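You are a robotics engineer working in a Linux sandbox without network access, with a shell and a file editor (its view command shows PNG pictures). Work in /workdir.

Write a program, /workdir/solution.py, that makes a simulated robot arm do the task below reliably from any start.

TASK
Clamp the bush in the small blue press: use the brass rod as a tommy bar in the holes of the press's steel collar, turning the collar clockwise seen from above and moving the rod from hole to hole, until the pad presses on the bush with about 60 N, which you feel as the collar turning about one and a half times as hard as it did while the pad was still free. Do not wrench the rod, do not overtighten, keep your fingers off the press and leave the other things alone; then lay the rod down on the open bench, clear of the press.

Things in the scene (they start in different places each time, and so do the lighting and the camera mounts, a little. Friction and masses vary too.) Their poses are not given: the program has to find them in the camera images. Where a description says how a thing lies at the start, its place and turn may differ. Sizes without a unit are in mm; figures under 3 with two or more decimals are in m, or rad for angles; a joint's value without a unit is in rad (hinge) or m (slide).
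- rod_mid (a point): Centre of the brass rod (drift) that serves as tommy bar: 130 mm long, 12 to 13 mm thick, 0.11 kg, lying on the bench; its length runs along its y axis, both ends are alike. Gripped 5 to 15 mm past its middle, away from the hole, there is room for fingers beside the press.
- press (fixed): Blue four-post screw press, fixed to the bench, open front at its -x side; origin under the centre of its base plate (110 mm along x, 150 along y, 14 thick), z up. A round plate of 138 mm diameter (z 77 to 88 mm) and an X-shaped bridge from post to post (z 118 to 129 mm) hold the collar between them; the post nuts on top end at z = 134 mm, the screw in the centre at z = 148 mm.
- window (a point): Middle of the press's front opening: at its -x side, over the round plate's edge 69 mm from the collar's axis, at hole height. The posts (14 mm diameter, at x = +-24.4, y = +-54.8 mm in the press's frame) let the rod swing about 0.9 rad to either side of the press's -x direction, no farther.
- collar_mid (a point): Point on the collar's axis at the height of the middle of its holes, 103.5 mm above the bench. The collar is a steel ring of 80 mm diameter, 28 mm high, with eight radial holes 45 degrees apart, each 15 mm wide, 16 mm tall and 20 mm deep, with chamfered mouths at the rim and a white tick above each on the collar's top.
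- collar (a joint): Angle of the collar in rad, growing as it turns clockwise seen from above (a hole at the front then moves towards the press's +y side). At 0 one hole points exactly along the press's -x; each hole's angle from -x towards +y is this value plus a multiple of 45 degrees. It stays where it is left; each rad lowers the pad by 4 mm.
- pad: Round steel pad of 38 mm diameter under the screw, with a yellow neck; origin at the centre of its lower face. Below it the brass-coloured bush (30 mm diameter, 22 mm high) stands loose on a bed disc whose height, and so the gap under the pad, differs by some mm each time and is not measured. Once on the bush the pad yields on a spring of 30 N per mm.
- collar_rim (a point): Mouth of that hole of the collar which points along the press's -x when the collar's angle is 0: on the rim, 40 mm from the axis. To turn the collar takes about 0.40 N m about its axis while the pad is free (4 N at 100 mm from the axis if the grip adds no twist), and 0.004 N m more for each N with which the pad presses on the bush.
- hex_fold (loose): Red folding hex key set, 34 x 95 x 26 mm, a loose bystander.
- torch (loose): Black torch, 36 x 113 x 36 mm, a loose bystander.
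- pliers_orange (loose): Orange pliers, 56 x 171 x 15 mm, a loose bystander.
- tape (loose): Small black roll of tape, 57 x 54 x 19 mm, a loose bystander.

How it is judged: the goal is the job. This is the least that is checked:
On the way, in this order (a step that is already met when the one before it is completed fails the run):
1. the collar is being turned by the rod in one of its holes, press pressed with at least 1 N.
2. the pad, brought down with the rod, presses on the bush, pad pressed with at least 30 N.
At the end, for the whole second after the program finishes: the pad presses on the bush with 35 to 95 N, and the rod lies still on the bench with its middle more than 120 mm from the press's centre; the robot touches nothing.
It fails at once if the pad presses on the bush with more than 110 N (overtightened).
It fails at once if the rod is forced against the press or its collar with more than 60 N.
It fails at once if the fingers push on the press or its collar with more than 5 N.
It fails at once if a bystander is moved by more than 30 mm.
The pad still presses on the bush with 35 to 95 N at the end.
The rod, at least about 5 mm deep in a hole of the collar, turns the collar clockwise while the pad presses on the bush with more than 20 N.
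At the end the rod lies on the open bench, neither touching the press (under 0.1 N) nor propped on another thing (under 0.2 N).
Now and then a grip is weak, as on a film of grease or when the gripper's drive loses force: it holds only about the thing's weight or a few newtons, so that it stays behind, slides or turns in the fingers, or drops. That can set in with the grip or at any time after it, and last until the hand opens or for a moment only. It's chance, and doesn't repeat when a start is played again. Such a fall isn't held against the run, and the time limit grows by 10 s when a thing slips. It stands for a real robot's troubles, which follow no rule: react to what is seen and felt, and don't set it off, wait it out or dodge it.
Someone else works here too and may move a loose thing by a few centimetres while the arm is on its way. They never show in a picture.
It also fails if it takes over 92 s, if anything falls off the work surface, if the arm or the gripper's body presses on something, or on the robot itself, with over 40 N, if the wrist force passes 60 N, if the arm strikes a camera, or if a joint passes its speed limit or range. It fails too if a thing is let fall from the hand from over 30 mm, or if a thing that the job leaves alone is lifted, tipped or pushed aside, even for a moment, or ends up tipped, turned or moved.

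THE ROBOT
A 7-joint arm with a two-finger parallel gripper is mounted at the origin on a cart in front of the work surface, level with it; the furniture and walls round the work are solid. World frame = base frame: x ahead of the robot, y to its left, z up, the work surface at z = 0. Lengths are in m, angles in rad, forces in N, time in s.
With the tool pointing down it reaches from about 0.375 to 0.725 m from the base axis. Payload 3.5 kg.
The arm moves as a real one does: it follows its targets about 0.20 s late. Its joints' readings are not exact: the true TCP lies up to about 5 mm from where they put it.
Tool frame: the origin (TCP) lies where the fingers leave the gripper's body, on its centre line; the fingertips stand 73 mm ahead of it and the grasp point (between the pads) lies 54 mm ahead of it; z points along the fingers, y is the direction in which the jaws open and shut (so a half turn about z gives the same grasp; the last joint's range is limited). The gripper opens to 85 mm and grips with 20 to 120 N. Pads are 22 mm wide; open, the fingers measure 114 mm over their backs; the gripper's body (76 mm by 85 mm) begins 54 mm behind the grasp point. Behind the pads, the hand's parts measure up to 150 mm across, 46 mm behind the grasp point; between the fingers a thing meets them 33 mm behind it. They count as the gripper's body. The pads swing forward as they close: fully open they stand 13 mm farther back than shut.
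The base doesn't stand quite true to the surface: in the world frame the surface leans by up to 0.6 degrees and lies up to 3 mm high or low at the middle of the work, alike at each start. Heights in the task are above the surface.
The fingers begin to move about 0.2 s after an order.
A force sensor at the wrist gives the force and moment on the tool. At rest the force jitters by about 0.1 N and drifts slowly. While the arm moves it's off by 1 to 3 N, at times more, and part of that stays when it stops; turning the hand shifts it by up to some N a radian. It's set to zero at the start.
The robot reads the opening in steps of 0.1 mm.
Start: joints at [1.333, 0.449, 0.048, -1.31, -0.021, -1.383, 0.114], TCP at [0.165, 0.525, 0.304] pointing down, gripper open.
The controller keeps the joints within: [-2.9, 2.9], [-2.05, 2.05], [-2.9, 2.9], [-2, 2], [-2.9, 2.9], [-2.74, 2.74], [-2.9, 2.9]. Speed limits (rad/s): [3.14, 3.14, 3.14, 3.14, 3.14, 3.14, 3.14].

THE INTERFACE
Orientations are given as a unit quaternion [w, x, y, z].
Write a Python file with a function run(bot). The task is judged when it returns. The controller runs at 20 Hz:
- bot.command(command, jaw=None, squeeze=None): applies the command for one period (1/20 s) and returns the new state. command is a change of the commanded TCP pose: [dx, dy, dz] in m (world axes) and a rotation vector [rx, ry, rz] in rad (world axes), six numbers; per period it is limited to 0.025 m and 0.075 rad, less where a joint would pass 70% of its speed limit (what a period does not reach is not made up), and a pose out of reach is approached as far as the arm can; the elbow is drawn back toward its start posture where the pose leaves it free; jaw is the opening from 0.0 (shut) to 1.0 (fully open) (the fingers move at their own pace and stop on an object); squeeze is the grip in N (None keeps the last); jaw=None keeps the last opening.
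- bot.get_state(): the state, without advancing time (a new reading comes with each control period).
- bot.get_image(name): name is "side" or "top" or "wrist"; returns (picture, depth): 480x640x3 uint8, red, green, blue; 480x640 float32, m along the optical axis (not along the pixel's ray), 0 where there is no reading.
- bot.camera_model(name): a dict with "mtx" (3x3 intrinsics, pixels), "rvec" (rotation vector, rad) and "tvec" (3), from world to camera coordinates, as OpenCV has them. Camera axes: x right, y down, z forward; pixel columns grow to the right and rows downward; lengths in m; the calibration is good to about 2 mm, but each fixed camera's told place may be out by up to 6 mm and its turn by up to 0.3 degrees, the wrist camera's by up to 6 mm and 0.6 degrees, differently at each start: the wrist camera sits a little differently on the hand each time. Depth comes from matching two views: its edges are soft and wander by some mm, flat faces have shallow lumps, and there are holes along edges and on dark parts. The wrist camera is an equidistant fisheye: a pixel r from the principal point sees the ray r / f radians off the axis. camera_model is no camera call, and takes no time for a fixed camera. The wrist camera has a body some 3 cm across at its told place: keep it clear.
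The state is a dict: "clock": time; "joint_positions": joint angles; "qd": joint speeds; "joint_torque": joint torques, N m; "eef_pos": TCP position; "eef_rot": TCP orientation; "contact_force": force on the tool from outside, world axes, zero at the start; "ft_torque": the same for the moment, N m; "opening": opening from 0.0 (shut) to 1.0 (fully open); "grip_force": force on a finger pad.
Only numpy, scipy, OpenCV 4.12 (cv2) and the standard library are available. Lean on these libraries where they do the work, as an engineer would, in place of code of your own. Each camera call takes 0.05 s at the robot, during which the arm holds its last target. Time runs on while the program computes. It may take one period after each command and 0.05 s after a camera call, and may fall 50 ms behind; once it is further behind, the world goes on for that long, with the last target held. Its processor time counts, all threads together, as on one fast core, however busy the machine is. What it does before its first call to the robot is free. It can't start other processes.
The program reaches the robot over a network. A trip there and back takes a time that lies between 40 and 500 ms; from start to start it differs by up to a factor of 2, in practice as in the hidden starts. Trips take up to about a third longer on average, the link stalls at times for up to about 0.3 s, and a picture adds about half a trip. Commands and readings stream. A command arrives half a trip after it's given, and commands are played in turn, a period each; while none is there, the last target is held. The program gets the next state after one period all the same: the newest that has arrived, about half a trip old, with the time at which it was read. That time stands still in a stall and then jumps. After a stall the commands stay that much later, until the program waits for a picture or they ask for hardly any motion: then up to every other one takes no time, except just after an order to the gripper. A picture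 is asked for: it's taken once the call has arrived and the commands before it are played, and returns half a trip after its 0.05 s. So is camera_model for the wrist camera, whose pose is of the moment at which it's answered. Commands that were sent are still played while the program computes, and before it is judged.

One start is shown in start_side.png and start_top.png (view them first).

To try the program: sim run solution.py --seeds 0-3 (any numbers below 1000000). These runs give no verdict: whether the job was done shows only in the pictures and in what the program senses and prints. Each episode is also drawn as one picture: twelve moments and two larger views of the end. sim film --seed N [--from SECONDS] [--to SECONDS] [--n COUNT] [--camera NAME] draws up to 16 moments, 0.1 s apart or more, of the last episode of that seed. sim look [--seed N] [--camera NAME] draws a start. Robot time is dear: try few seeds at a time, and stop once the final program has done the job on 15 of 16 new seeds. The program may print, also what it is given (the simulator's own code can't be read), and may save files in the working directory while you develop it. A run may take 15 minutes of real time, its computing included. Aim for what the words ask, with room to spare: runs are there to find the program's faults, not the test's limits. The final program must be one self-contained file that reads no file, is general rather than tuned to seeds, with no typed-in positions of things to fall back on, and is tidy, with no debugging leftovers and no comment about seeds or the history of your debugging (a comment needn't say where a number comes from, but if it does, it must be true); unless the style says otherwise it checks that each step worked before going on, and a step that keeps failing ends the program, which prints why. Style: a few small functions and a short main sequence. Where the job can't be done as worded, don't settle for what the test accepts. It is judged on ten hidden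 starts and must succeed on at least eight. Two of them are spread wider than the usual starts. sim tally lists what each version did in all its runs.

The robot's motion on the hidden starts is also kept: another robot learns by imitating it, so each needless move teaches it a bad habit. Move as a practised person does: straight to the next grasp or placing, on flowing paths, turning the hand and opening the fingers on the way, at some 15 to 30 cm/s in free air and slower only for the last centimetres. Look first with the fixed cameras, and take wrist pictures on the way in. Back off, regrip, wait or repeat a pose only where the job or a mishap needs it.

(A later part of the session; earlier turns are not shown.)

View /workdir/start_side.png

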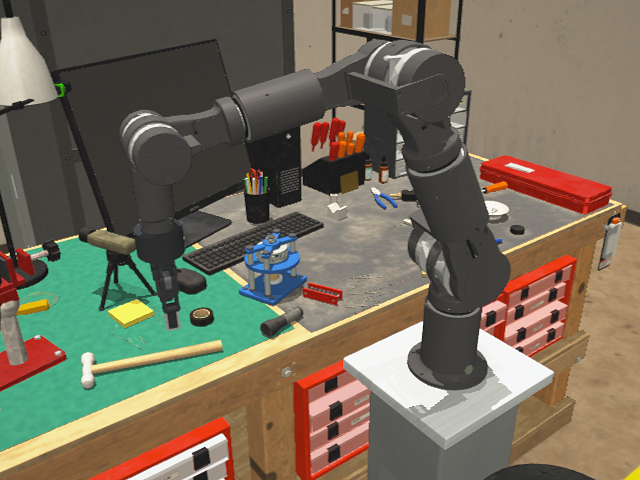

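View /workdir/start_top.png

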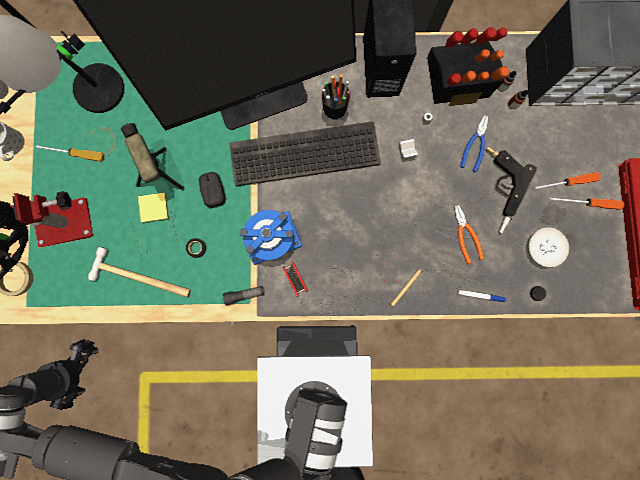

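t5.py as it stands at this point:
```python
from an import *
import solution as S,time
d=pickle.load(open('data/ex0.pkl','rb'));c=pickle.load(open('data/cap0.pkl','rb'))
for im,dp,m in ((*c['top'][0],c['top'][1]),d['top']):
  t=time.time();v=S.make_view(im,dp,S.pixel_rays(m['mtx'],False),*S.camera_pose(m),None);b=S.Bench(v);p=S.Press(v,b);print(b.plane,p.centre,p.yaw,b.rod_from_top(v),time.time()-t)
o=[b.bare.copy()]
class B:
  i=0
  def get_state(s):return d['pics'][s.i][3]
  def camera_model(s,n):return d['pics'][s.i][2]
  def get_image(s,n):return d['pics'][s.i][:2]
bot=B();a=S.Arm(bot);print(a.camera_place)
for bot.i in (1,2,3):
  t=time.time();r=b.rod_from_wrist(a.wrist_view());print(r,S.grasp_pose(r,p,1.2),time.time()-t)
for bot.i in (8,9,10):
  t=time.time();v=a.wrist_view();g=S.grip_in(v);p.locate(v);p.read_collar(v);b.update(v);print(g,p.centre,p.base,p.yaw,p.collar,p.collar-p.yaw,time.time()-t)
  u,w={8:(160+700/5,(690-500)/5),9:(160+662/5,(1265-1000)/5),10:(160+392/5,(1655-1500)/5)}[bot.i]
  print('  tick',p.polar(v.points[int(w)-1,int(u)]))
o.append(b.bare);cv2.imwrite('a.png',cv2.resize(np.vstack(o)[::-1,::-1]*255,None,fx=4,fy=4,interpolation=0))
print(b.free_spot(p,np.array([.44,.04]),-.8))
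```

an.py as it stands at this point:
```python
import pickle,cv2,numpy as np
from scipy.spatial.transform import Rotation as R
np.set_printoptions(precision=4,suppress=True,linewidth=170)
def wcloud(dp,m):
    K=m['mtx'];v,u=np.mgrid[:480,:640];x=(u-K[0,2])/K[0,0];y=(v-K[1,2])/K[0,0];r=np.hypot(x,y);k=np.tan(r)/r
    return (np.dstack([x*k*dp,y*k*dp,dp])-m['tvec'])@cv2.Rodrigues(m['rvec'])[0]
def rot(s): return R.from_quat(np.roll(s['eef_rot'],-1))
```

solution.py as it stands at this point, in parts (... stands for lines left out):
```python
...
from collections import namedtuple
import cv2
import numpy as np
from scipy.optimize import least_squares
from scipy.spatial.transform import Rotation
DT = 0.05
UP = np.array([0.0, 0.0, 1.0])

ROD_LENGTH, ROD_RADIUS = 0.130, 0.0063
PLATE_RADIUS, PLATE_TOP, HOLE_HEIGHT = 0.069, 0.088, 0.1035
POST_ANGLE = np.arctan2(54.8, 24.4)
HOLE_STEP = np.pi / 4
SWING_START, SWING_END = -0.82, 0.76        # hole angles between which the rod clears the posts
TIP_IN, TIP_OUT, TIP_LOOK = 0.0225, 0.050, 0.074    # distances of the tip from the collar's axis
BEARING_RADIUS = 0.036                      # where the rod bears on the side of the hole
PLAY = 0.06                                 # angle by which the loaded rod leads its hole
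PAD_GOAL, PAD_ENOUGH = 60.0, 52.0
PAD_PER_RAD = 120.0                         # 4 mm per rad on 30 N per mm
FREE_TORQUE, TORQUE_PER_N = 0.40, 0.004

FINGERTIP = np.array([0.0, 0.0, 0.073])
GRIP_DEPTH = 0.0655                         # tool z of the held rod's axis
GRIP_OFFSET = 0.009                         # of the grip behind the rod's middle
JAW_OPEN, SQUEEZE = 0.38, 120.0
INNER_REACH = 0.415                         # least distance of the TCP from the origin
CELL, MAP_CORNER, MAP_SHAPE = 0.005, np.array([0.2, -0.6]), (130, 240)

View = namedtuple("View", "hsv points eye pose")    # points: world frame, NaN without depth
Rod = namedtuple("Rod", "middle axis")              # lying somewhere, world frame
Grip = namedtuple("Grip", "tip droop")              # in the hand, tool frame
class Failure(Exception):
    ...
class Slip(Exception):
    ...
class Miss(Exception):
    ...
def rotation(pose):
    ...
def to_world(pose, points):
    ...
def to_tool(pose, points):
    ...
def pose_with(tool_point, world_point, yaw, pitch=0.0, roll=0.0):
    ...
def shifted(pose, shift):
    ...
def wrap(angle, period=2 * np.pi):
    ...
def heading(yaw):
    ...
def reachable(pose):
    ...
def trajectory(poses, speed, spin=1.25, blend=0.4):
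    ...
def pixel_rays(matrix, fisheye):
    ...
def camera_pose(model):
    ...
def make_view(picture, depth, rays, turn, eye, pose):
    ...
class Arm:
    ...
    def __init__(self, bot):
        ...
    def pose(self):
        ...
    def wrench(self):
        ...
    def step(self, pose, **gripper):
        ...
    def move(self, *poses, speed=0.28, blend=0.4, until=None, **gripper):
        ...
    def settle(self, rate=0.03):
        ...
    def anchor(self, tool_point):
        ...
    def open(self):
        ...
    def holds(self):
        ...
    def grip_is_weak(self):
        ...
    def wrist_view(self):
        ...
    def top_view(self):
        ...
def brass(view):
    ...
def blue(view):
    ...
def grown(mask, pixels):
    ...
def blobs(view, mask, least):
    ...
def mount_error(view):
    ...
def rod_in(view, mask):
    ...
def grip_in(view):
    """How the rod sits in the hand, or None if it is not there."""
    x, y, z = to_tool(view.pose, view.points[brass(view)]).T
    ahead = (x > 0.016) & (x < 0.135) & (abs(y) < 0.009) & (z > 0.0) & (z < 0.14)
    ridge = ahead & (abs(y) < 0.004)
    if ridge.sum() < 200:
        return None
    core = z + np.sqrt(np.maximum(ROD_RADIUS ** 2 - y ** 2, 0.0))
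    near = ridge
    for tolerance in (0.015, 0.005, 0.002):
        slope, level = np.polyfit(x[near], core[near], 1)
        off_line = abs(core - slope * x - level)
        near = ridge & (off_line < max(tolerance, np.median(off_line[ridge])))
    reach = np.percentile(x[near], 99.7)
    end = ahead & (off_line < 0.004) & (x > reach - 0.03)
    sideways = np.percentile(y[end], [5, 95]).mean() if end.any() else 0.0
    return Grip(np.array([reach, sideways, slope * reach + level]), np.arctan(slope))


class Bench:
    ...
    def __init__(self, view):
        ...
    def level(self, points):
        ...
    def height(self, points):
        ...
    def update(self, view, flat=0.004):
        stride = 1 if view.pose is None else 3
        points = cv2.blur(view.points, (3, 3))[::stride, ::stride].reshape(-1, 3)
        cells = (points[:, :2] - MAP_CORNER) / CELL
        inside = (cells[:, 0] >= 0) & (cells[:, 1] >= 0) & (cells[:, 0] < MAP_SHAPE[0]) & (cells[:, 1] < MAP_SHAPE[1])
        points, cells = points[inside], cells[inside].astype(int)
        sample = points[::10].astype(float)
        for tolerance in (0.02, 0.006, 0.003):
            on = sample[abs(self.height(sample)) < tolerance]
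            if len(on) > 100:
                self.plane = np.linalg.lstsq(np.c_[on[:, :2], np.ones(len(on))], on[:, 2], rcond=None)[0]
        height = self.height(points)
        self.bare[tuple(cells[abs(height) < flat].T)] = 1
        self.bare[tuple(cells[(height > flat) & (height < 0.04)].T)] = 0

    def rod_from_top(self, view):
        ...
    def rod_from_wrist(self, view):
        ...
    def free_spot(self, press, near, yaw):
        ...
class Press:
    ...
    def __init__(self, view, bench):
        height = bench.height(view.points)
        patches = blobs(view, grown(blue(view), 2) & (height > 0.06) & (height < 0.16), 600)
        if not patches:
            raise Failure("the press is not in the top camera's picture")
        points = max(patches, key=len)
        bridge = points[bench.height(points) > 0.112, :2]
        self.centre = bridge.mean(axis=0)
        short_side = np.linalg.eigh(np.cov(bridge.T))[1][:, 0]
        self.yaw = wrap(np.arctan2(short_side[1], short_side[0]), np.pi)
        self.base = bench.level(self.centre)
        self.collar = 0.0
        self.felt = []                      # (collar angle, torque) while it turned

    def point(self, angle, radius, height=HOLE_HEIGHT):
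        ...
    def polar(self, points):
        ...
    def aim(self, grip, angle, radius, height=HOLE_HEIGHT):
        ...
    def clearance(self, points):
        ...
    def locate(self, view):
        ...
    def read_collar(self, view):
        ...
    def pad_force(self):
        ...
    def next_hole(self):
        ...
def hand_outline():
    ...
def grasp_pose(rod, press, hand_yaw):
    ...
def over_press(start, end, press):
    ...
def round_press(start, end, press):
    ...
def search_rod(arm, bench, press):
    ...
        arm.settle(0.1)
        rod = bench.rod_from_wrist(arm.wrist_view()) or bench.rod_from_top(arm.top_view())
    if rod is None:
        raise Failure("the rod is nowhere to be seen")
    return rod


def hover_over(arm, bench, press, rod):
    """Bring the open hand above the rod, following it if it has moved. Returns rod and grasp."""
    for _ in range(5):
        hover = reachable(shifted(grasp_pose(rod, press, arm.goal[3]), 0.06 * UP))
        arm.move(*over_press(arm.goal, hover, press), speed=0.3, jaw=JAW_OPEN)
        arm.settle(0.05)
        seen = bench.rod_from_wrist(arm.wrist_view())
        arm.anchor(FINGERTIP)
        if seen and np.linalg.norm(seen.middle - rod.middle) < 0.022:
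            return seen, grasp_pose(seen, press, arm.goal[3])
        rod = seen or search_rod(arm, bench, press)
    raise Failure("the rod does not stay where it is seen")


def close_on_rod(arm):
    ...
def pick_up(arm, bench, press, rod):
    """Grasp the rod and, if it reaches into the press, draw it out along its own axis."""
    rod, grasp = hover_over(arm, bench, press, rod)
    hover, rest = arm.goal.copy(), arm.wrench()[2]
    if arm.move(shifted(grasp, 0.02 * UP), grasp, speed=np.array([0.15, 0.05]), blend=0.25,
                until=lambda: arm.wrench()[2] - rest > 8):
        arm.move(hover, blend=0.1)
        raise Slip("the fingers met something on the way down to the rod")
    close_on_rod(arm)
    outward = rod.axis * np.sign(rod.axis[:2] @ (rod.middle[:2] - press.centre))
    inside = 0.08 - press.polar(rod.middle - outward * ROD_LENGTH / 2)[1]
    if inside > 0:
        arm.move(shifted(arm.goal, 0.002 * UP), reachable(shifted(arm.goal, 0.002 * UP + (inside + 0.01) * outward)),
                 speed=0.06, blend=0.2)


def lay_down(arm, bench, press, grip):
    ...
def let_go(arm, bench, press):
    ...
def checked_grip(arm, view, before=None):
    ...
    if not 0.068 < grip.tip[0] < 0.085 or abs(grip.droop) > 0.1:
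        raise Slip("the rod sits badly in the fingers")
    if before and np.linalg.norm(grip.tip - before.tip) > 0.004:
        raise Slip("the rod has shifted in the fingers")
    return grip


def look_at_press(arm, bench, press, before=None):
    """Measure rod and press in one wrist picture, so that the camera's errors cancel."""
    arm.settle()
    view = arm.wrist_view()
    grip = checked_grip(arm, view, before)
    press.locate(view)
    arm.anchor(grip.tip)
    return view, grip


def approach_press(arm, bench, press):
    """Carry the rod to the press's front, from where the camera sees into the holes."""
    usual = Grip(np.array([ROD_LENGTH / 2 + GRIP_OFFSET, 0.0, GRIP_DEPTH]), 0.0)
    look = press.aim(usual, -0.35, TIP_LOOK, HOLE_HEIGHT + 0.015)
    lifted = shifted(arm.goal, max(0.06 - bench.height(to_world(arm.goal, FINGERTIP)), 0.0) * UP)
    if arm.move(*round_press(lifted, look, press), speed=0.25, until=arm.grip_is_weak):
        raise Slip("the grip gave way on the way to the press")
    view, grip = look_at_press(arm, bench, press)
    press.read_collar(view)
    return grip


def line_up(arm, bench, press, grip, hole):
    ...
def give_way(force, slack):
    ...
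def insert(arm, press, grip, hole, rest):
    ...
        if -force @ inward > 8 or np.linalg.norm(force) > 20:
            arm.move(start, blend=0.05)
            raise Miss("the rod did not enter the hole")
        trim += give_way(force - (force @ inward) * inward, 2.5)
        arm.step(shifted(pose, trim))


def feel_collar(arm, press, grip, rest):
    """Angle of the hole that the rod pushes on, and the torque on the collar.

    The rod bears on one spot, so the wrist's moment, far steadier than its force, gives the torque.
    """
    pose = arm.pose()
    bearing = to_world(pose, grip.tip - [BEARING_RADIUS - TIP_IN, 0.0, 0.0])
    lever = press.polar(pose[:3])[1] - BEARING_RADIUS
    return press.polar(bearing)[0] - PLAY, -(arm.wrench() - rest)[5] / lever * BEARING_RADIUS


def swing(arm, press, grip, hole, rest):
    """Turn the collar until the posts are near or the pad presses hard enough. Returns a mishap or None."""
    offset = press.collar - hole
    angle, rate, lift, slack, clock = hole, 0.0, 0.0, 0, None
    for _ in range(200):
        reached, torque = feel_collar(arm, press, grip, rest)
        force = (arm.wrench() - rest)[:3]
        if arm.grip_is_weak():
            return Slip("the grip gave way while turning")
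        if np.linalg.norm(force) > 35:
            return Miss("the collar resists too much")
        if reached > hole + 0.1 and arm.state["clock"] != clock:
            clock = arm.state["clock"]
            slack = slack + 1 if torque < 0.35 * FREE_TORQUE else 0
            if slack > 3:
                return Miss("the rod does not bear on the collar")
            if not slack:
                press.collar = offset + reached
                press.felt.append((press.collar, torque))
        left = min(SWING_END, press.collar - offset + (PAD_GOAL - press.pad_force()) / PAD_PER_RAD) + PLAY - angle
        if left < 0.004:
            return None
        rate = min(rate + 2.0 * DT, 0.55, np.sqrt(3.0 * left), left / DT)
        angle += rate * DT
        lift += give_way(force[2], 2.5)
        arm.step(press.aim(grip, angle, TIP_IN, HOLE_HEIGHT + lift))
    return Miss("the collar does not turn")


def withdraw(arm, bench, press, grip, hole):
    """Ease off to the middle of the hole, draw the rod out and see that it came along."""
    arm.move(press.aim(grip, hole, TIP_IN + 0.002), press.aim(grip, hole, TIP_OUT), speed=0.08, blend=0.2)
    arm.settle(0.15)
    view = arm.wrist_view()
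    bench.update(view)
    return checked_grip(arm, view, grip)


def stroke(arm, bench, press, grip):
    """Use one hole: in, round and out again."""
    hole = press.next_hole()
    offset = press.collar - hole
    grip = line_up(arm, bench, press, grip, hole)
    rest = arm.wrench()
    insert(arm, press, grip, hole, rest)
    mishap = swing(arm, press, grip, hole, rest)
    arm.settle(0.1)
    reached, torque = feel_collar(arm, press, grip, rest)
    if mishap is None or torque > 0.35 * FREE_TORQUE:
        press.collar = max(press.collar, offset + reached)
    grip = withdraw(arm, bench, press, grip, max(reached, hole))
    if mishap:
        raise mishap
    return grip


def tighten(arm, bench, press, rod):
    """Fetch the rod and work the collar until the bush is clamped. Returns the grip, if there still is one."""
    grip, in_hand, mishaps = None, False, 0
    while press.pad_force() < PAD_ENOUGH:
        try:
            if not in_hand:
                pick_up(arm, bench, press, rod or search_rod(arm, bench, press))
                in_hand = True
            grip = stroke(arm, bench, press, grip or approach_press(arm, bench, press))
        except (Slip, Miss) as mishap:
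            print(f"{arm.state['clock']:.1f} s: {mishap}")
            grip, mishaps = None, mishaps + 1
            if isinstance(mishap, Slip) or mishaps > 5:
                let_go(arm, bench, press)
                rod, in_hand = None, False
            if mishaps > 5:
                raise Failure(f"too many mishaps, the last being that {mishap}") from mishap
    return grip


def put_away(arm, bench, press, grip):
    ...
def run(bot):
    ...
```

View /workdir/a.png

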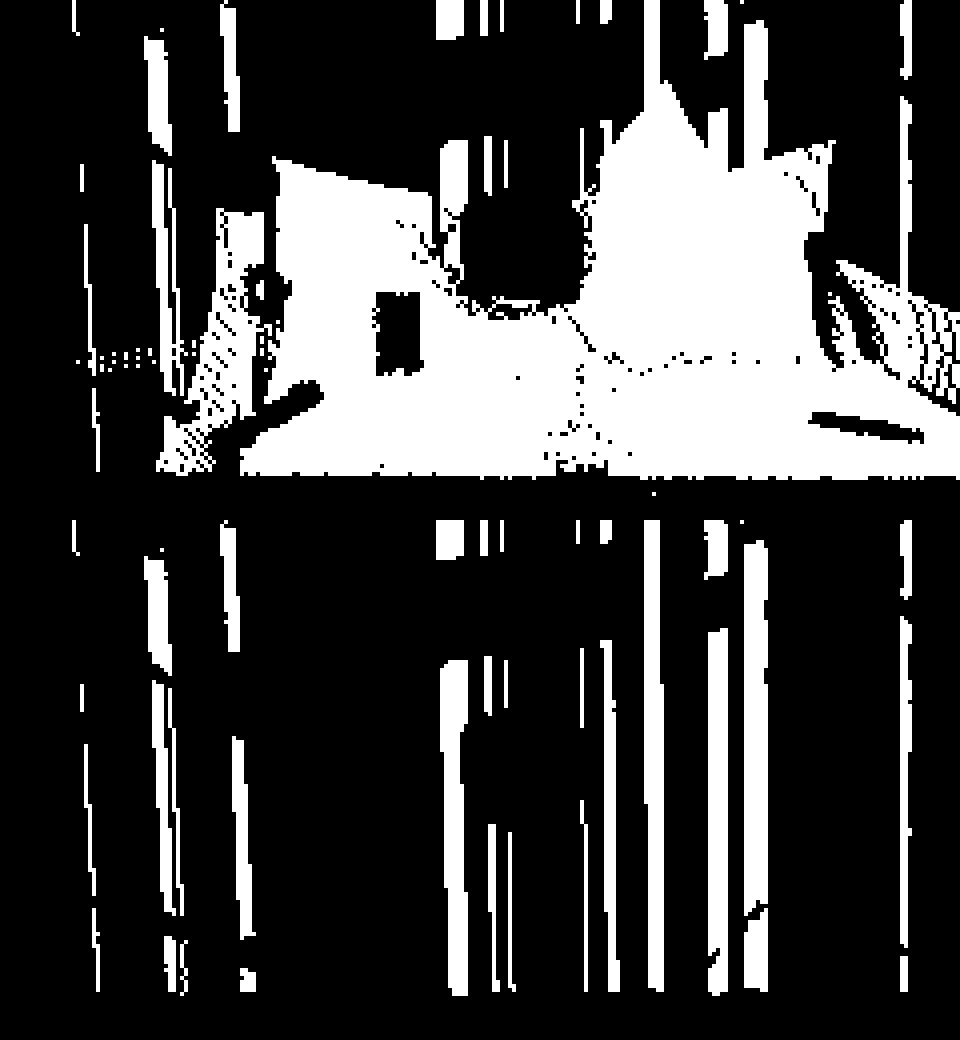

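```bash
cd /workdir; cat > ed.py <<'E'
def sub(*pairs):
    s=open('solution.py').read()
    for a,b in pairs:
        assert s.count(a)==1,(s.count(a),a)
        s=s.replace(a,b)
    open('solution.py','w').write(s)
E
python3 - <<'E'
from ed import sub
sub(('''        stride = 1 if view.pose is None else 3
        points = cv2.blur(view.points, (3, 3))[::stride, ::stride].reshape(-1, 3)
''','''        points = cv2.GaussianBlur(view.points, (3, 3), 0)[~grown(self.height(view.points) > 0.045, 4)]
'''),
("sample = points[::10]","sample = points[::23]"),
('''        height = self.height(points)
        self.bare[tuple(cells[abs(height) < flat].T)] = 1
        self.bare[tuple(cells[(height > flat) & (height < 0.04)].T)] = 0
''','''        height, cells = self.height(points), np.ravel_multi_index(cells.T, MAP_SHAPE)
        votes = np.bincount(cells, (abs(height) < flat) - 1.0 * (height > flat), self.bare.size).reshape(MAP_SHAPE)
        self.bare[votes != 0] = votes[votes != 0] > 0
'''),
('''    near = ridge
    for tolerance in (0.015, 0.005, 0.002):
        slope, level = np.polyfit(x[near], core[near], 1)
''','''    near = ridge
    for tolerance in (0.015, 0.005, 0.002):
        shank = near & (x < np.percentile(x[near], 75))
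        slope, level = np.polyfit(x[shank], core[shank], 1)
'''),
('''        self.base = bench.level(self.centre)
''','''        self.base = bench.level(self.centre)
        angle, radius, _ = self.polar(points[bench.height(points) > 0.108])
        arms = wrap(angle[abs(radius - 0.056) < 0.008] - np.array([[1], [-1]]) * POST_ANGLE, np.pi)
        self.yaw -= np.mean([np.median(pair[abs(pair) < 0.4]) for pair in arms])
'''),
("usual, -0.35,","usual, -0.45,"))
E
python3 t5.py
cat > wrap.py <<'E'

import pickle, os, sys
_run = run
FAULT = None
class Spy:
    def __init__(s, bot): s.b=bot; s.log=[]; s.pics=[]; s.models={}; s.t0=None
    def command(s, c, **k):
        f=sys._getframe(); names=[]
        while f: names.append(f.f_code.co_name); f=f.f_back
        tag='/'.join(names[2:5][::-1]); a=sys._getframe(1).f_locals
        if FAULT: k=FAULT(s,tag,k)
        st=s.b.command(c, **k); s.log.append((tag,np.array(a['pose']),st)); return st
    def get_state(s): return s.b.get_state()
    def camera_model(s,n): s.models[n]=s.b.camera_model(n); return s.models[n]
    def get_image(s,n):
        r=s.b.get_image(n); s.pics.append((n,*r,s.b.get_state())); return r
EV=[]
def _trace(name):
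    g=globals()[name]
    def f(arm,*a,**k):
        r=g(arm,*a,**k); p=[x for x in a if isinstance(x,Press)][0]
        EV.append((name,arm.state['clock'],dict(vars(p),felt=list(p.felt)),[x for x in a if isinstance(x,(float,np.ndarray))]))
        o=r[1] if name=='look_at_press' else r
        if isinstance(o,Grip): o='tip %s droop %.3f'%((o.tip*1000).round(1),o.droop)
        if name=='hover_over': o=r[1].round(3)
        if VERB or name in('stroke',): print('%.1f'%arm.state['clock'],name,o,'| c',(p.centre*1000).round(1),'b %.1f yaw %.3f col %.3f pad %.0f'%(p.base*1000,p.yaw,p.collar,p.pad_force()))
        return r
    globals()[name]=f
VERB=True
for n in ('hover_over','look_at_press','approach_press','swing','stroke'): _trace(n)
def run(bot):
    s=Spy(bot)
    try: _run(s)
    finally:
        key='%06d'%(abs(s.models['top']['tvec'].sum())*1e7%1e6); print('key',key)
        pickle.dump(dict(log=s.log,pics=s.pics,models=s.models,ev=EV),open('data/r%s.pkl'%key,'wb'))
E
cat solution.py wrap.py > dev.py; sim run dev.py --seeds 6
```

```text
[ 0.0053 -0.0006 -0.    ] [0.5662 0.0745] -0.003093643408106639 Rod(middle=array([ 0.3909, -0.2756,  0.0085]), axis=array([-0.133 ,  0.9911,  0.    ])) 0.03799915313720703
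[ 0.007  -0.0033 -0.0016] [ 0.5287 -0.0517] -0.07398775594617085 Rod(middle=array([ 0.3204, -0.3089,  0.008 ]), axis=array([-0.7256,  0.6881,  0.    ])) 0.028252601623535156
[ 0.0749  0.0058 -0.0647]
Rod(middle=array([ 0.324 , -0.3064,  0.0023]), axis=array([-0.7125,  0.7016, -0.0046])) [ 0.3176 -0.3001  0.0678 -0.7777  0.      0.    ] 0.019876956939697266
Rod(middle=array([ 0.3213, -0.308 ,  0.0042]), axis=array([-0.7164,  0.6976, -0.006 ])) [ 0.3148 -0.3017  0.0697 -0.7721  0.      0.    ] 0.020337581634521484
Rod(middle=array([ 0.3216, -0.3089,  0.0042]), axis=array([-0.7187,  0.6953, -0.0047])) [ 0.3151 -0.3027  0.0697 -0.7688  0.      0.    ] 0.0205080509185791
Grip(tip=array([0.0703, 0.    , 0.0722]), droop=np.float64(-0.0006093674342626245)) [ 0.5318 -0.0509] -0.0010567982792854197 -0.09185580844153246 -0.0175049800010309 0.07435082844050156 0.029128551483154297
  tick (np.float64(-0.024794315470824557), np.float64(0.038172007933634365), np.float64(0.11874964880943298))
Grip(tip=array([ 0.07  , -0.    ,  0.0722]), droop=np.float64(-0.0028001570413145145)) [ 0.5319 -0.0509] -0.0011924137473106272 -0.08272836738622452 -0.012646597090123335 0.07008177029610119 0.027425527572631836
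  tick (np.float64(-0.014555904108928708), np.float64(0.0385174488735372), np.float64(0.11918115663528442))
Grip(tip=array([ 0.0702, -0.0002,  0.0722]), droop=np.float64(-0.0037128605153993292)) [ 0.5317 -0.0513] -0.0011427332758903392 -0.06669758431521383 0.002676915068861585 0.06937449938407542 0.026346683502197266
  tick (np.float64(0.014135122913041531), np.float64(0.03766038947483618), np.float64(0.11710638600587844))
[0.5525 0.1375 0.0056]
seed 6: ran (50.01 s)
  peaks (forces smoothed over 0.04 s; joint_speed as a share of its limit): {'wrist_N': 50.65, 'joint_speed': 0.45}
  printed:
    5.5 hover_over [ 0.315 -0.302  0.07  -0.77   0.     0.   ] | c [528.2 -55.2] b 2.3 yaw -0.067 col 0.000 pad 0
    9.0 look_at_press tip [73.4 -0.6 67.6] droop -0.004 | c [531.8 -51.1] b -1.0 yaw -0.067 col 0.000 pad 0
    9.0 approach_press tip [73.4 -0.6 67.6] droop -0.004 | c [531.8 -51.1] b -1.0 yaw -0.073 col 0.007 pad 0
    10.2 look_at_press tip [73.9 -0.5 67.6] droop -0.003 | c [531.6 -51.1] b -1.3 yaw -0.073 col 0.007 pad 0
    12.7 swing the rod does not bear on the collar | c [531.6 -51.1] b -1.3 yaw -0.073 col 0.208 pad 0
    14.3 s: the rod does not bear on the collar
    15.5 look_at_press tip [73.5 -0.3 67.6] droop -0.002 | c [531.6 -51. ] b -1.2 yaw -0.073 col 0.208 pad 0
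    15.5 approach_press tip [73.5 -0.3 67.6] droop -0.002 | c [531.6 -51. ] b -1.2 yaw -0.073 col 0.511 pad 0
    16.6 look_at_press tip [73.9 -0.3 67.6] droop -0.004 | c [532.  -51.2] b -1.2 yaw -0.073 col 0.511 pad 0
    18.9 swing the rod does not bear on the collar | c [532.  -51.2] b -1.2 yaw -0.073 col 0.511 pad 0
    20.5 s: the rod does not bear on the collar
    21.9 look_at_press tip [73.5 -0.5 67.6] droop -0.003 | c [531.8 -51.2] b -1.1 yaw -0.073 col 0.511 pad 0
    21.9 approach_press tip [73.5 -0.5 67.6] droop -0.003 | c [531.8 -51.2] b -1.1 yaw -0.072 col 0.126 pad 0
    23.0 look_at_press tip [73.9 -0.4 67.6] droop -0.004 | c [531.9 -51.2] b -1.3 yaw -0.072 col 0.126 pad 0
    25.2 swing the rod does not bear on the collar | c [531.9 -51.2] b -1.3 yaw -0.072 col 0.126 pad 0
    26.6 s: the rod does not bear on the collar
    27.7 look_at_press tip [73.5 -0.3 67.5] droop -0.005 | c [531.6 -51.4] b -1.2 yaw -0.072 col 0.126 pad 0
    27.7 approach_press tip [73.5 -0.3 67.5] droop -0.005 | c [531.6 -51.4] b -1.2 yaw -0.074 col 0.467 pad 0
    28.7 look_at_press tip [73.5 -0.4 67.7] droop -0.002 | c [532.  -51.2] b -1.2 yaw -0.074 col 0.467 pad 0
    31.0 swing the rod does not bear on the collar | c [532.  -51.2] b -1.2 yaw -0.074 col 0.467 pad 0
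    32.5 s: the rod does not bear on the collar
    33.9 look_at_press tip [73.5 -0.4 67.6] droop -0.002 | c [531.8 -51.4] b -1.1 yaw -0.074 col 0.467 pad 0
    33.9 approach_press tip [73.5 -0.4 67.6] droop -0.002 | c [531.8 -51.4] b -1.1 yaw -0.070 col 0.837 pad 0
    35.0 look_at_press tip [73.5 -0.4 67.7] droop -0.002 | c [531.7 -51.2] b -1.4 yaw -0.070 col 0.837 pad 0
    37.5 swing the rod does not bear on the collar | c [531.7 -51.2] b -1.4 yaw -0.070 col 0.997 pad 0
    39.2 s: the rod does not bear on the collar
    40.3 look_at_press tip [73.9 -0.3 67.6] droop -0.004 | c [531.6 -51.3] b -1.2 yaw -0.070 col 0.997 pad 0
    40.3 approach_press tip [73.9 -0.3 67.6] droop -0.004 | c [531.6 -51.3] b -1.2 yaw -0.074 col 1.328 pad 0
    41.4 look_at_press tip [73.8 -0.4 67.7] droop -0.002 | c [532.  -51.1] b -1.2 yaw -0.074 col 1.328 pad 0
    43.6 swing the rod does not bear on the collar | c [532.  -51.1] b -1.2 yaw -0.074 col 1.328 pad 0
    45.3 s: the rod does not bear on the collar
    Stopped: too many mishaps, the last being that the rod does not bear on the collar.
    key 955289
seed 6 drawn, picture: /workdir/pics/film_3_6.png
1 run
```

```bash
cd /workdir; cat > dump.py <<'E'
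from an import *
import sys,solution as S
d=pickle.load(open('data/r%s.pkl'%sys.argv[1],'rb'));t0,t1=map(float,sys.argv[2:4])
p=S.Press.__new__(S.Press);vars(p).update(([e for e in d['ev'] if e[1]<t1] or d['ev'])[-1][2])
for tag,g,s in d['log'][::int(sys.argv[4]) if len(sys.argv)>4 else 1]:
  if t0<=s['clock']<=t1:
    Rt=rot(s).as_matrix();tip=s['eef_pos']+Rt@[.074,0,.067];a,r,h=p.polar(tip);ya=p.yaw-np.arctan2(Rt[1,0],Rt[0,0])
    M=Rt*[1,-1,-1]
    print('%-22s %.2f cmd %.3f hand %.3f tip %.3f %.1f %.1f'%(tag[-22:],s['clock'],p.yaw-g[3],ya,a,r*1e3,h*1e3),(s['contact_force']@M).round(1),(s['ft_torque']@M).round(2),'%.3f %.0f'%(s['opening'],s['grip_force']))
E
python3 dump.py 955289 5.3 7.2;python3 dump.py 955289 10.1 14.3
```

```text
tighten/pick_up/move   5.60 cmd 0.704 hand 0.703 tip -1.150 339.1 67.1 [ 0.  -1.  -0.1] [-0.03 -0.02  0.02] 0.380 0
tighten/pick_up/move   5.65 cmd 0.704 hand 0.703 tip -1.150 339.1 67.1 [ 0.1 -0.8  0. ] [-0.02  0.    0.03] 0.380 0
tighten/pick_up/move   5.70 cmd 0.704 hand 0.703 tip -1.150 339.1 67.0 [-0.2 -0.8  0.2] [-0.03 -0.02  0.02] 0.380 0
tighten/pick_up/move   5.75 cmd 0.703 hand 0.702 tip -1.150 339.1 66.7 [-0.3 -0.9  0.4] [-0.03 -0.    0.01] 0.380 0
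tighten/pick_up/move   5.80 cmd 0.703 hand 0.702 tip -1.151 339.0 66.0 [-0.1 -1.2  0.2] [-0.04 -0.01  0.02] 0.380 0
tighten/pick_up/move   5.85 cmd 0.703 hand 0.702 tip -1.152 338.8 64.7 [ 0.5 -1.2  0.8] [-0.02 -0.02  0.03] 0.380 0
tighten/pick_up/move   5.89 cmd 0.703 hand 0.700 tip -1.152 338.6 62.2 [ 1.5 -0.7  0.5] [-0.05 -0.02  0.03] 0.380 0
tighten/pick_up/move   5.95 cmd 0.703 hand 0.698 tip -1.153 337.7 56.8 [0.1 0.2 0.9] [-0.01 -0.02  0.02] 0.380 0
tighten/pick_up/move   5.99 cmd 0.703 hand 0.698 tip -1.152 337.1 51.9 [-0.4  0.7  0.5] [ 0.01 -0.01  0.03] 0.380 0
tighten/pick_up/move   6.05 cmd 0.703 hand 0.698 tip -1.151 337.5 44.5 [ 0.4 -0.8  1. ] [-0.03 -0.01  0.03] 0.380 0
tighten/pick_up/move   6.09 cmd 0.703 hand 0.699 tip -1.150 337.7 39.1 [ 0.2 -2.1  1.8] [-0.03 -0.    0.01] 0.380 0
tighten/pick_up/move   6.14 cmd 0.703 hand 0.699 tip -1.149 338.0 33.1 [ 0.2 -0.   0. ] [-0.02 -0.01  0.03] 0.380 0
tighten/pick_up/move   6.19 cmd 0.703 hand 0.700 tip -1.148 338.2 27.8 [-0.6 -1.1 -0.1] [-0.03 -0.01  0.02] 0.380 0
tighten/pick_up/move   6.24 cmd 0.703 hand 0.701 tip -1.147 338.5 23.3 [-0.2 -0.   1.2] [-0.03  0.01  0.01] 0.380 0
tighten/pick_up/move   6.30 cmd 0.703 hand 0.701 tip -1.147 338.9 18.9 [ 0.3 -0.6  0.1] [-0.02 -0.01  0.01] 0.380 0
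tighten/pick_up/move   6.35 cmd 0.703 hand 0.702 tip -1.146 339.2 15.6 [-0.2 -0.4  0.3] [-0.03 -0.01  0.02] 0.380 0
tighten/pick_up/move   6.39 cmd 0.703 hand 0.702 tip -1.146 339.4 13.1 [-0.1 -0.6  0.2] [-0.02 -0.    0.03] 0.380 0
tighten/pick_up/move   6.44 cmd 0.703 hand 0.703 tip -1.146 339.6 10.3 [-0.  -0.5  0.2] [-0.04 -0.01  0.04] 0.380 0
tighten/pick_up/move   6.49 cmd 0.703 hand 0.703 tip -1.146 339.7 7.8 [-0.2 -0.3 -0.3] [-0.02 -0.01  0.01] 0.380 0
n/pick_up/close_on_rod 6.55 cmd 0.703 hand 0.704 tip -1.145 339.8 5.4 [ 0.5 -1.2  0. ] [-0.03 -0.    0.02] 0.380 0
n/pick_up/close_on_rod 6.59 cmd 0.703 hand 0.704 tip -1.145 339.9 4.2 [ 0.6 -0.9 -0.5] [-0.02 -0.02  0.04] 0.380 0
n/pick_up/close_on_rod 6.65 cmd 0.703 hand 0.704 tip -1.145 340.0 2.9 [ 0.2 -1.3 -0.6] [-0.05 -0.03  0.02] 0.380 0
n/pick_up/close_on_rod 6.70 cmd 0.703 hand 0.703 tip -1.146 339.8 2.3 [ 0.3 -1.   6.8] [ 0.02 -0.01  0.03] 0.380 4
n/pick_up/close_on_rod 6.75 cmd 0.703 hand 0.702 tip -1.146 339.7 2.2 [ 0.4 -0.5 10.1] [ 0.09 -0.01  0.02] 0.380 5
n/pick_up/close_on_rod 6.80 cmd 0.703 hand 0.706 tip -1.146 338.6 2.3 [ 2.5 10.6 29.2] [ 2.46 -0.45 -0.04] 0.340 14
n/pick_up/close_on_rod 6.83 cmd 0.703 hand 0.698 tip -1.149 335.8 2.4 [-2.4 16.  46.7] [1.41 0.52 0.08] 0.285 24
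n/pick_up/close_on_rod 6.90 cmd 0.703 hand 0.698 tip -1.151 335.7 2.8 [-1.2 10.  45.9] [3.36 0.71 0.  ] 0.169 24
n/pick_up/close_on_rod 6.94 cmd 0.703 hand 0.696 tip -1.152 335.6 3.2 [-7.9  8.8 57.8] [2.02 1.65 0.11] 0.112 134
f/approach_press/move  6.99 cmd 0.703 hand 0.696 tip -1.152 335.6 3.3 [-4.2  6.5 47.8] [1.49 0.91 0.09] 0.112 134
f/approach_press/move  7.05 cmd 0.703 hand 0.696 tip -1.152 335.6 3.3 [-3.   6.2 44. ] [1.39 0.66 0.12] 0.112 133
f/approach_press/move  7.10 cmd 0.703 hand 0.696 tip -1.152 335.6 3.3 [-1.8  5.9 40.6] [1.36 0.42 0.13] 0.112 132
f/approach_press/move  7.15 cmd 0.703 hand 0.696 tip -1.152 335.6 3.3 [ 0.6  6.  34.4] [ 1.34 -0.02  0.14] 0.112 130
f/approach_press/move  7.19 cmd 0.702 hand 0.696 tip -1.152 335.7 3.4 [ 2.1  6.7 28.7] [ 1.48 -0.26  0.15] 0.112 129
f/stroke/insert        10.23 cmd -0.778 hand -0.779 tip -0.788 48.6 105.1 [ 0.1  0.2 -0.8] [-0.    0.03 -0.01] 0.111 118
f/stroke/insert        10.28 cmd -0.778 hand -0.779 tip -0.788 48.5 105.0 [-0.1  0.2 -0.7] [-0.01  0.02 -0.01] 0.111 118
f/stroke/insert        10.33 cmd -0.778 hand -0.779 tip -0.788 48.5 105.0 [-0.1  0.2 -0.8] [-0.01  0.03 -0.01] 0.111 118
f/stroke/insert        10.38 cmd -0.778 hand -0.780 tip -0.788 48.3 104.9 [-0.6  0.4 -1.1] [-0.01  0.03 -0.02] 0.111 118
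f/stroke/insert        10.43 cmd -0.778 hand -0.779 tip -0.790 48.0 104.8 [-0.5  0.2 -1. ] [-0.01  0.04 -0.01] 0.111 118
f/stroke/insert        10.48 cmd -0.778 hand -0.779 tip -0.796 47.3 104.6 [ 0.2  0.5 -0.8] [-0.02  0.05 -0.  ] 0.111 118
f/stroke/insert        10.48 cmd -0.778 hand -0.779 tip -0.796 47.3 104.6 [ 0.2  0.5 -0.8] [-0.02  0.05 -0.  ] 0.111 118
f/stroke/insert        10.48 cmd -0.778 hand -0.779 tip -0.796 47.3 104.6 [ 0.2  0.5 -0.8] [-0.02  0.05 -0.  ] 0.111 118
f/stroke/insert        10.63 cmd -0.778 hand -0.778 tip -0.799 43.9 104.1 [-0.5 -0.2 -0.8] [-0.01  0.02 -0.02] 0.111 118
f/stroke/insert        10.68 cmd -0.778 hand -0.779 tip -0.797 42.9 104.0 [-0.6 -0.1 -1.5] [ 0.    0.03 -0.02] 0.111 118
f/stroke/insert        10.73 cmd -0.778 hand -0.779 tip -0.794 42.2 104.0 [-0.5 -0.  -1.3] [ 0.    0.03 -0.02] 0.111 118
f/stroke/insert        10.78 cmd -0.778 hand -0.779 tip -0.793 41.6 103.9 [-0.7 -0.2 -1.4] [-0.01  0.04 -0.02] 0.111 118
f/stroke/insert        10.82 cmd -0.778 hand -0.779 tip -0.793 40.8 103.9 [-0.3 -0.2 -1.2] [-0.01  0.02 -0.  ] 0.111 118
f/stroke/insert        10.88 cmd -0.778 hand -0.779 tip -0.792 39.8 103.9 [-0.3  0.1 -1. ] [ 0.01  0.03 -0.  ] 0.111 118
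f/stroke/insert        10.93 cmd -0.778 hand -0.779 tip -0.791 39.0 103.9 [-0.9  0.1 -1. ] [-0.02  0.04 -0.01] 0.111 118
f/stroke/insert        10.98 cmd -0.778 hand -0.779 tip -0.791 38.1 103.9 [-0.7  0.4 -1.2] [-0.01  0.03 -0.02] 0.111 118
f/stroke/insert        11.03 cmd -0.778 hand -0.779 tip -0.791 37.2 103.9 [-0.8  0.5 -0.5] [-0.01  0.05 -0.02] 0.111 118
f/stroke/insert        11.08 cmd -0.778 hand -0.779 tip -0.791 36.2 103.9 [-0.4 -0.2 -0.7] [-0.02  0.03  0.01] 0.111 118
f/stroke/insert        11.12 cmd -0.778 hand -0.779 tip -0.791 35.3 103.9 [-0.5 -0.2 -0.6] [-0.02  0.04  0.  ] 0.111 118
f/stroke/insert        11.18 cmd -0.778 hand -0.779 tip -0.792 33.8 103.9 [ 0.1 -0.8 -1.3] [-0.02  0.03  0.  ] 0.111 118
f/stroke/insert        11.23 cmd -0.778 hand -0.779 tip -0.793 32.5 103.9 [-0.1 -0.3 -0.9] [-0.02  0.03 -0.  ] 0.111 118
f/stroke/insert        11.28 cmd -0.778 hand -0.779 tip -0.794 31.2 103.9 [-0.7 -0.1 -0.6] [-0.02  0.03  0.  ] 0.111 118
f/stroke/insert        11.32 cmd -0.778 hand -0.779 tip -0.794 30.0 103.9 [-0.2  0.  -0.7] [-0.01  0.03 -0.01] 0.111 118
stroke/f/swing         11.38 cmd -0.773 hand -0.779 tip -0.794 28.5 103.9 [-0.5 -0.  -1.2] [-0.02  0.03 -0.02] 0.111 118
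stroke/f/swing         11.43 cmd -0.763 hand -0.779 tip -0.795 27.1 103.9 [-0.5  0.4 -1. ] [-0.01  0.03  0.  ] 0.111 118
stroke/f/swing         11.47 cmd -0.748 hand -0.779 tip -0.795 25.7 103.9 [-0.2  0.2 -0.3] [-0.01  0.02 -0.  ] 0.111 118
stroke/f/swing         11.53 cmd -0.728 hand -0.780 tip -0.793 24.5 103.9 [ 0.2 -0.3 -0.6] [-0.    0.01  0.  ] 0.111 118
stroke/f/swing         11.57 cmd -0.703 hand -0.779 tip -0.790 23.7 103.9 [-0.1 -0.7 -1.2] [-0.02  0.    0.01] 0.111 118
stroke/f/swing         11.63 cmd -0.676 hand -0.777 tip -0.788 23.1 103.8 [-0.3 -0.6 -1.2] [-0.02  0.01  0.  ] 0.111 118
stroke/f/swing         11.68 cmd -0.648 hand -0.773 tip -0.790 22.7 103.9 [-0.1 -0.9 -0.8] [-0.04  0.03  0.01] 0.111 118
stroke/f/swing         11.73 cmd -0.621 hand -0.765 tip -0.790 21.9 103.9 [ 0.4  0.  -1.1] [-0.    0.01  0.  ] 0.111 118
stroke/f/swing         11.78 cmd -0.593 hand -0.753 tip -0.782 21.5 103.7 [-0.  -0.4 -0.1] [-0.01  0.04  0.01] 0.111 118
stroke/f/swing         11.82 cmd -0.566 hand -0.738 tip -0.776 21.6 103.2 [ 0.  -1.5 -0.3] [-0.05  0.01 -0.06] 0.111 118
stroke/f/swing         11.88 cmd -0.538 hand -0.715 tip -0.778 21.6 103.2 [-0.6 -3.1  0.3] [-0.53  0.02 -0.15] 0.111 118
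stroke/f/swing         11.93 cmd -0.511 hand -0.692 tip -0.783 21.7 103.3 [-0.1 -5.6 -0.5] [-0.87  0.05 -0.24] 0.111 118
stroke/f/swing         11.97 cmd -0.483 hand -0.673 tip -0.791 21.9 103.4 [-0.4 -6.  -1.3] [-1.02 -0.07 -0.33] 0.111 118
stroke/f/swing         12.03 cmd -0.456 hand -0.646 tip -0.804 22.5 103.5 [ 0.1 -5.6 -1.1] [-1.07 -0.12 -0.33] 0.111 118
stroke/f/swing         12.07 cmd -0.428 hand -0.624 tip -0.807 22.7 103.7 [-0.2 -8.5 -1.6] [-1.53 -0.06 -0.33] 0.111 118
stroke/f/swing         12.13 cmd -0.401 hand -0.593 tip -0.786 22.7 103.7 [ 0.9 -8.2 -1.6] [-1.4  -0.05 -0.3 ] 0.111 118
stroke/f/swing         12.18 cmd -0.373 hand -0.566 tip -0.759 22.7 103.7 [ 1.  -7.5 -1.8] [-1.39 -0.03 -0.3 ] 0.111 118
stroke/f/swing         12.22 cmd -0.346 hand -0.543 tip -0.737 22.7 103.7 [ 0.5 -7.4 -1.4] [-1.4  -0.02 -0.29] 0.111 118
stroke/f/swing         12.22 cmd -0.318 hand -0.543 tip -0.737 22.7 103.7 [ 0.5 -7.4 -1.4] [-1.4  -0.02 -0.29] 0.111 118
stroke/f/swing         12.22 cmd -0.291 hand -0.543 tip -0.737 22.7 103.7 [ 0.5 -7.4 -1.4] [-1.4  -0.02 -0.29] 0.111 118
stroke/f/swing         12.38 cmd -0.268 hand -0.457 tip -0.656 22.7 103.7 [ 0.6 -7.9 -1.4] [-1.32 -0.01 -0.26] 0.111 118
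stroke/f/swing         12.43 cmd -0.240 hand -0.429 tip -0.630 22.7 103.7 [ 0.4 -7.2 -1.4] [-1.31 -0.03 -0.24] 0.111 118
stroke/f/swing         12.48 cmd -0.213 hand -0.404 tip -0.604 22.7 103.7 [ 0.7 -6.7 -1.5] [-1.29  0.01 -0.25] 0.111 118
stroke/f/swing         12.53 cmd -0.185 hand -0.383 tip -0.587 22.7 103.7 [ 1.1 -6.9 -1.8] [-1.27 -0.03 -0.21] 0.111 118
stroke/f/swing         12.57 cmd -0.158 hand -0.359 tip -0.565 22.8 103.7 [ 0.1 -7.2 -1.4] [-1.23 -0.03 -0.21] 0.111 118
stroke/f/swing         12.63 cmd -0.130 hand -0.330 tip -0.537 22.8 103.7 [ 0.7 -8.1 -1. ] [-1.22  0.02 -0.22] 0.111 118
stroke/f/swing         12.68 cmd -0.103 hand -0.309 tip -0.518 22.8 103.6 [-0.6 -6.8 -0.9] [-1.19 -0.01 -0.2 ] 0.111 118
f/stroke/settle        12.72 cmd -0.103 hand -0.283 tip -0.495 22.8 103.6 [-1.8 -6.7 -1.3] [-1.16  0.02 -0.17] 0.111 118
f/stroke/settle        12.78 cmd -0.103 hand -0.256 tip -0.471 22.8 103.6 [-0.4 -7.3 -1.1] [-1.16  0.03 -0.17] 0.111 118
f/stroke/settle        12.83 cmd -0.103 hand -0.225 tip -0.441 22.8 103.6 [-1.5 -6.1 -1.4] [-1.1   0.07 -0.16] 0.111 118
f/stroke/settle        12.88 cmd -0.103 hand -0.203 tip -0.420 22.8 103.6 [-2.  -5.8 -0.9] [-1.11  0.12 -0.17] 0.111 118
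f/stroke/settle        12.93 cmd -0.103 hand -0.176 tip -0.393 22.8 103.6 [-1.5 -6.4 -0.5] [-1.13  0.16 -0.17] 0.111 118
f/stroke/settle        12.98 cmd -0.103 hand -0.151 tip -0.364 22.8 103.5 [-1.1 -6.9 -1.2] [-1.16  0.18 -0.22] 0.111 118
f/stroke/settle        13.03 cmd -0.103 hand -0.135 tip -0.347 22.8 103.6 [-1.  -7.1 -2. ] [-1.15  0.15 -0.19] 0.111 118
f/stroke/settle        13.07 cmd -0.103 hand -0.126 tip -0.338 22.8 103.6 [ 0.1 -6.9 -1.2] [-1.14  0.15 -0.19] 0.111 118
f/stroke/settle        13.12 cmd -0.103 hand -0.118 tip -0.330 22.8 103.5 [-0.2 -6.3 -0.7] [-1.13  0.13 -0.17] 0.111 118
f/stroke/settle        13.18 cmd -0.103 hand -0.112 tip -0.325 22.8 103.5 [-0.4 -6.3 -0.6] [-1.09  0.11 -0.14] 0.111 118
stroke/withdraw/move   13.22 cmd -0.108 hand -0.109 tip -0.322 22.8 103.5 [-0.3 -6.7 -0.8] [-1.08  0.11 -0.14] 0.111 118
stroke/withdraw/move   13.28 cmd -0.129 hand -0.106 tip -0.320 22.8 103.5 [-0.3 -6.7 -0.7] [-1.07  0.12 -0.13] 0.111 118
stroke/withdraw/move   13.33 cmd -0.164 hand -0.105 tip -0.319 22.8 103.6 [-0.2 -6.8 -0.8] [-1.06  0.09 -0.13] 0.111 118
stroke/withdraw/move   13.38 cmd -0.205 hand -0.104 tip -0.319 22.8 103.6 [-0.3 -6.5 -0.9] [-1.06  0.09 -0.13] 0.111 118
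stroke/withdraw/move   13.43 cmd -0.244 hand -0.103 tip -0.318 22.8 103.6 [-0.4 -6.6 -0.9] [-1.07  0.07 -0.13] 0.111 118
stroke/withdraw/move   13.47 cmd -0.274 hand -0.104 tip -0.317 22.8 103.6 [-0.5 -6.7 -1.2] [-1.13  0.06 -0.17] 0.111 118
stroke/withdraw/move   13.53 cmd -0.289 hand -0.109 tip -0.313 22.8 103.6 [-0.1 -6.3 -1.7] [-1.16  0.06 -0.24] 0.111 118
stroke/withdraw/move   13.57 cmd -0.293 hand -0.120 tip -0.305 22.7 103.6 [-0.2 -6.7 -1.4] [-1.16  0.03 -0.3 ] 0.111 118
stroke/withdraw/move   13.63 cmd -0.293 hand -0.144 tip -0.294 22.5 103.5 [ 1.1 -3.7 -1.1] [-0.8  -0.05 -0.23] 0.111 118
stroke/withdraw/move   13.68 cmd -0.293 hand -0.165 tip -0.287 22.3 103.5 [ 1.2 -4.5 -0.8] [-0.69 -0.12 -0.19] 0.111 118
stroke/withdraw/move   13.72 cmd -0.293 hand -0.190 tip -0.270 22.5 103.4 [ 1.5 -4.1 -1.3] [-0.66 -0.15 -0.17] 0.111 118
stroke/withdraw/move   13.78 cmd -0.293 hand -0.222 tip -0.266 23.8 103.2 [ 0.4 -0.7 -0. ] [-0.04 -0.04 -0.01] 0.111 118
stroke/withdraw/move   13.82 cmd -0.293 hand -0.242 tip -0.267 25.2 103.1 [ 1.1 -1.1  0. ] [-0.02 -0.05 -0.  ] 0.111 118
stroke/withdraw/move   13.88 cmd -0.293 hand -0.262 tip -0.280 28.0 103.1 [ 0.3 -1.2 -0.3] [-0.01 -0.04  0.  ] 0.111 118
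stroke/withdraw/move   13.93 cmd -0.293 hand -0.273 tip -0.287 31.0 103.1 [ 0.1 -0.7 -1.7] [-0.03 -0.03  0.01] 0.111 118
stroke/withdraw/settle 13.98 cmd -0.293 hand -0.281 tip -0.283 34.3 103.1 [-0.1  0.6 -1.4] [-0.05  0.    0.01] 0.111 118
stroke/withdraw/settle 14.03 cmd -0.293 hand -0.287 tip -0.270 37.0 103.1 [-0.1 -0.4 -1.8] [-0.01  0.01 -0.  ] 0.111 118
stroke/withdraw/settle 14.07 cmd -0.293 hand -0.291 tip -0.264 40.2 103.2 [-0.6 -0.2 -1.2] [0.01 0.02 0.01] 0.111 118
stroke/withdraw/settle 14.13 cmd -0.293 hand -0.293 tip -0.270 43.6 103.4 [-0.7 -0.3 -0.4] [-0.03  0.03  0.01] 0.111 118
```

```bash
cd /workdir; python3 - <<'E'
from an import *
d=pickle.load(open('data/r955289.pkl','rb'))
W=np.array([np.r_[s['contact_force']@rot(s).as_matrix(),s['ft_torque']@rot(s).as_matrix()] for t,g,s in d['log'] if 10<s['clock']<45])
print(1/np.polyfit(W[:,3],W[:,1],1)[0])
from ed import sub
s=open('solution.py').read()
a=s.index('def feel_collar');b=s.index('def tighten')
s=s[:a]+'''def feel_collar(arm, press, grip, rest):
    """The angle of the hole that the rod is in, the sideways push on the collar and the torque on it.

    Both are worked out from the wrist's moments, which are far steadier than its forces.
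    """
    pose = arm.pose()
    roll, _, twist = rotation(pose).inv().apply((arm.wrench() - rest)[3:])
    push = -roll / (SENSOR_BEHIND + grip.tip[2])
    bearing = to_world(pose, grip.tip + [TIP_IN - BEARING_RADIUS, PLAY + FLEX * twist, 0.0])
    lever = press.polar(to_world(pose, grip.tip * UP))[1]
    return press.polar(bearing)[0], push, push * lever - twist


def swing(arm, press, grip, hole, rest):
    """Turn the collar until the posts are near or the pad presses hard enough. Returns a mishap or None.

    The arm is soft, so the hand leads sideways by as much as keeps the rod from wedging in the hole.
    """
    offset = press.collar - hole
    angle, rate, lead, lift, slack, clock = hole, 0.0, 0.0, 0.0, 0, None
    for count in range(200):
        reached, push, torque = feel_collar(arm, press, grip, rest)
        force = (arm.wrench() - rest)[:3]
        if arm.grip_is_weak():
            return Slip("the grip gave way while turning")
        if np.linalg.norm(force) > 35 or torque > 2.5 * FREE_TORQUE:
            return Miss("the collar resists too much")
        if reached > hole + 0.08 and arm.state["clock"] != clock:
            slack = slack + 1 if torque < 0.4 * FREE_TORQUE else 0
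            if slack > 5:
                return Miss("the rod does not bear on the collar")
            if not slack:
                press.collar = offset + reached
                press.felt.append((press.collar, torque))
        clock = arm.state["clock"]
        end = min(SWING_END, press.collar - offset + (PAD_GOAL - press.pad_force()) / PAD_PER_RAD)
        left = end - reached - (arm.pose()[3] - arm.goal[3])
        if left < 0.004 and count > 12:
            return None
        rate = min(rate + 1.5 * DT, 0.55, np.sqrt(2.0 * max(left, 0.0)))
        angle += rate * DT
        lead += 0.0008 if count < 7 else np.clip(6e-5 * (torque / (BEARING_RADIUS + 0.004) - push), -4e-4, 4e-4)
        lift += give_way(force[2], 2.5)
        pose = press.aim(grip, angle, TIP_IN, HOLE_HEIGHT + lift)
        arm.step(shifted(pose, np.clip(lead, 0.0, 0.02) * heading(pose[3] + np.pi / 2)))
    return Miss("the collar does not turn")


def withdraw(arm, bench, press, grip, hole):
    """Ease off to the middle of the hole, draw the rod out and see that it came along."""
    arm.move(press.aim(grip, hole, TIP_IN), press.aim(grip, hole, TIP_OUT), speed=np.array([0.04, 0.08]), blend=0.2)
    arm.settle(0.15)
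    view = arm.wrist_view()
    bench.update(view)
    return checked_grip(arm, view, grip)


def stroke(arm, bench, press, grip):
    """Use one hole: in, round and out again."""
    hole = press.next_hole()
    offset = press.collar - hole
    grip = line_up(arm, bench, press, grip, hole)
    rest = arm.wrench()
    insert(arm, press, grip, hole, rest)
    mishap = swing(arm, press, grip, hole, rest)
    arm.settle(0.1)
    reached, _, torque = feel_collar(arm, press, grip, rest)
    if mishap is None or torque > 0.4 * FREE_TORQUE:
        press.collar = max(press.collar, offset + reached)
    grip = withdraw(arm, bench, press, grip, max(reached, hole))
    if mishap:
        raise mishap
    return grip


'''+s[b:]
open('solution.py','w').write(s)
sub(("PLAY = 0.06                                 # angle by which the loaded rod leads its hole","PLAY = 0.0012                               # of the rod to either side of a hole\nFLEX = 0.003                                # give of the tip per N m of twist on the fingers"),
("GRIP_DEPTH = 0.0655 ","SENSOR_BEHIND = 0.112                       # from the TCP back to the force sensor\nGRIP_DEPTH = 0.0685 "))
E
cat solution.py wrap.py | sed 's/0.0225, 0.050, 0.074/0.0225, 0.062, 0.074/' > dev.py; sim run dev.py --seeds 1
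```

```text
-0.17744606171739882
seed 1: ran (29.01 s, 0.05 s of it while the program computed)
  peaks (forces smoothed over 0.04 s; joint_speed as a share of its limit): {'wrist_N': 18.9, 'joint_speed': 0.53}
  printed:
    5.0 hover_over [ 0.379 -0.247  0.074 -0.822  0.     0.   ] | c [503.4  17.1] b -1.5 yaw 0.228 col 0.000 pad 0
    8.7 look_at_press tip [73.4  0.  68.6] droop -0.004 | c [509.7  10.1] b -1.1 yaw 0.228 col 0.000 pad 0
    8.7 approach_press tip [73.4  0.  68.6] droop -0.004 | c [509.7  10.1] b -1.1 yaw 0.234 col 0.055 pad 0
    9.9 look_at_press tip [73.8 -0.1 68.7] droop -0.002 | c [510.    9.8] b -1.3 yaw 0.234 col 0.055 pad 0
    14.5 swing None | c [510.    9.8] b -1.3 yaw 0.234 col 1.477 pad 0
    16.2 stroke tip [73.6  0.3 68.6] droop -0.003 | c [510.    9.8] b -1.3 yaw 0.234 col 1.552 pad 0
    18.4 look_at_press tip [73.2 -0.  68.6] droop -0.004 | c [510.  10.] b -1.3 yaw 0.234 col 1.552 pad 0
    22.2 swing None | c [510.  10.] b -1.3 yaw 0.234 col 2.517 pad 54
    23.9 stroke tip [73.5  0.3 68.7] droop -0.001 | c [510.  10.] b -1.3 yaw 0.234 col 2.566 pad 60
    Done: the pad presses on the bush with about 60 N.
    key 886084
seed 1 drawn, picture: /workdir/pics/film_4_1.png
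1 run
```

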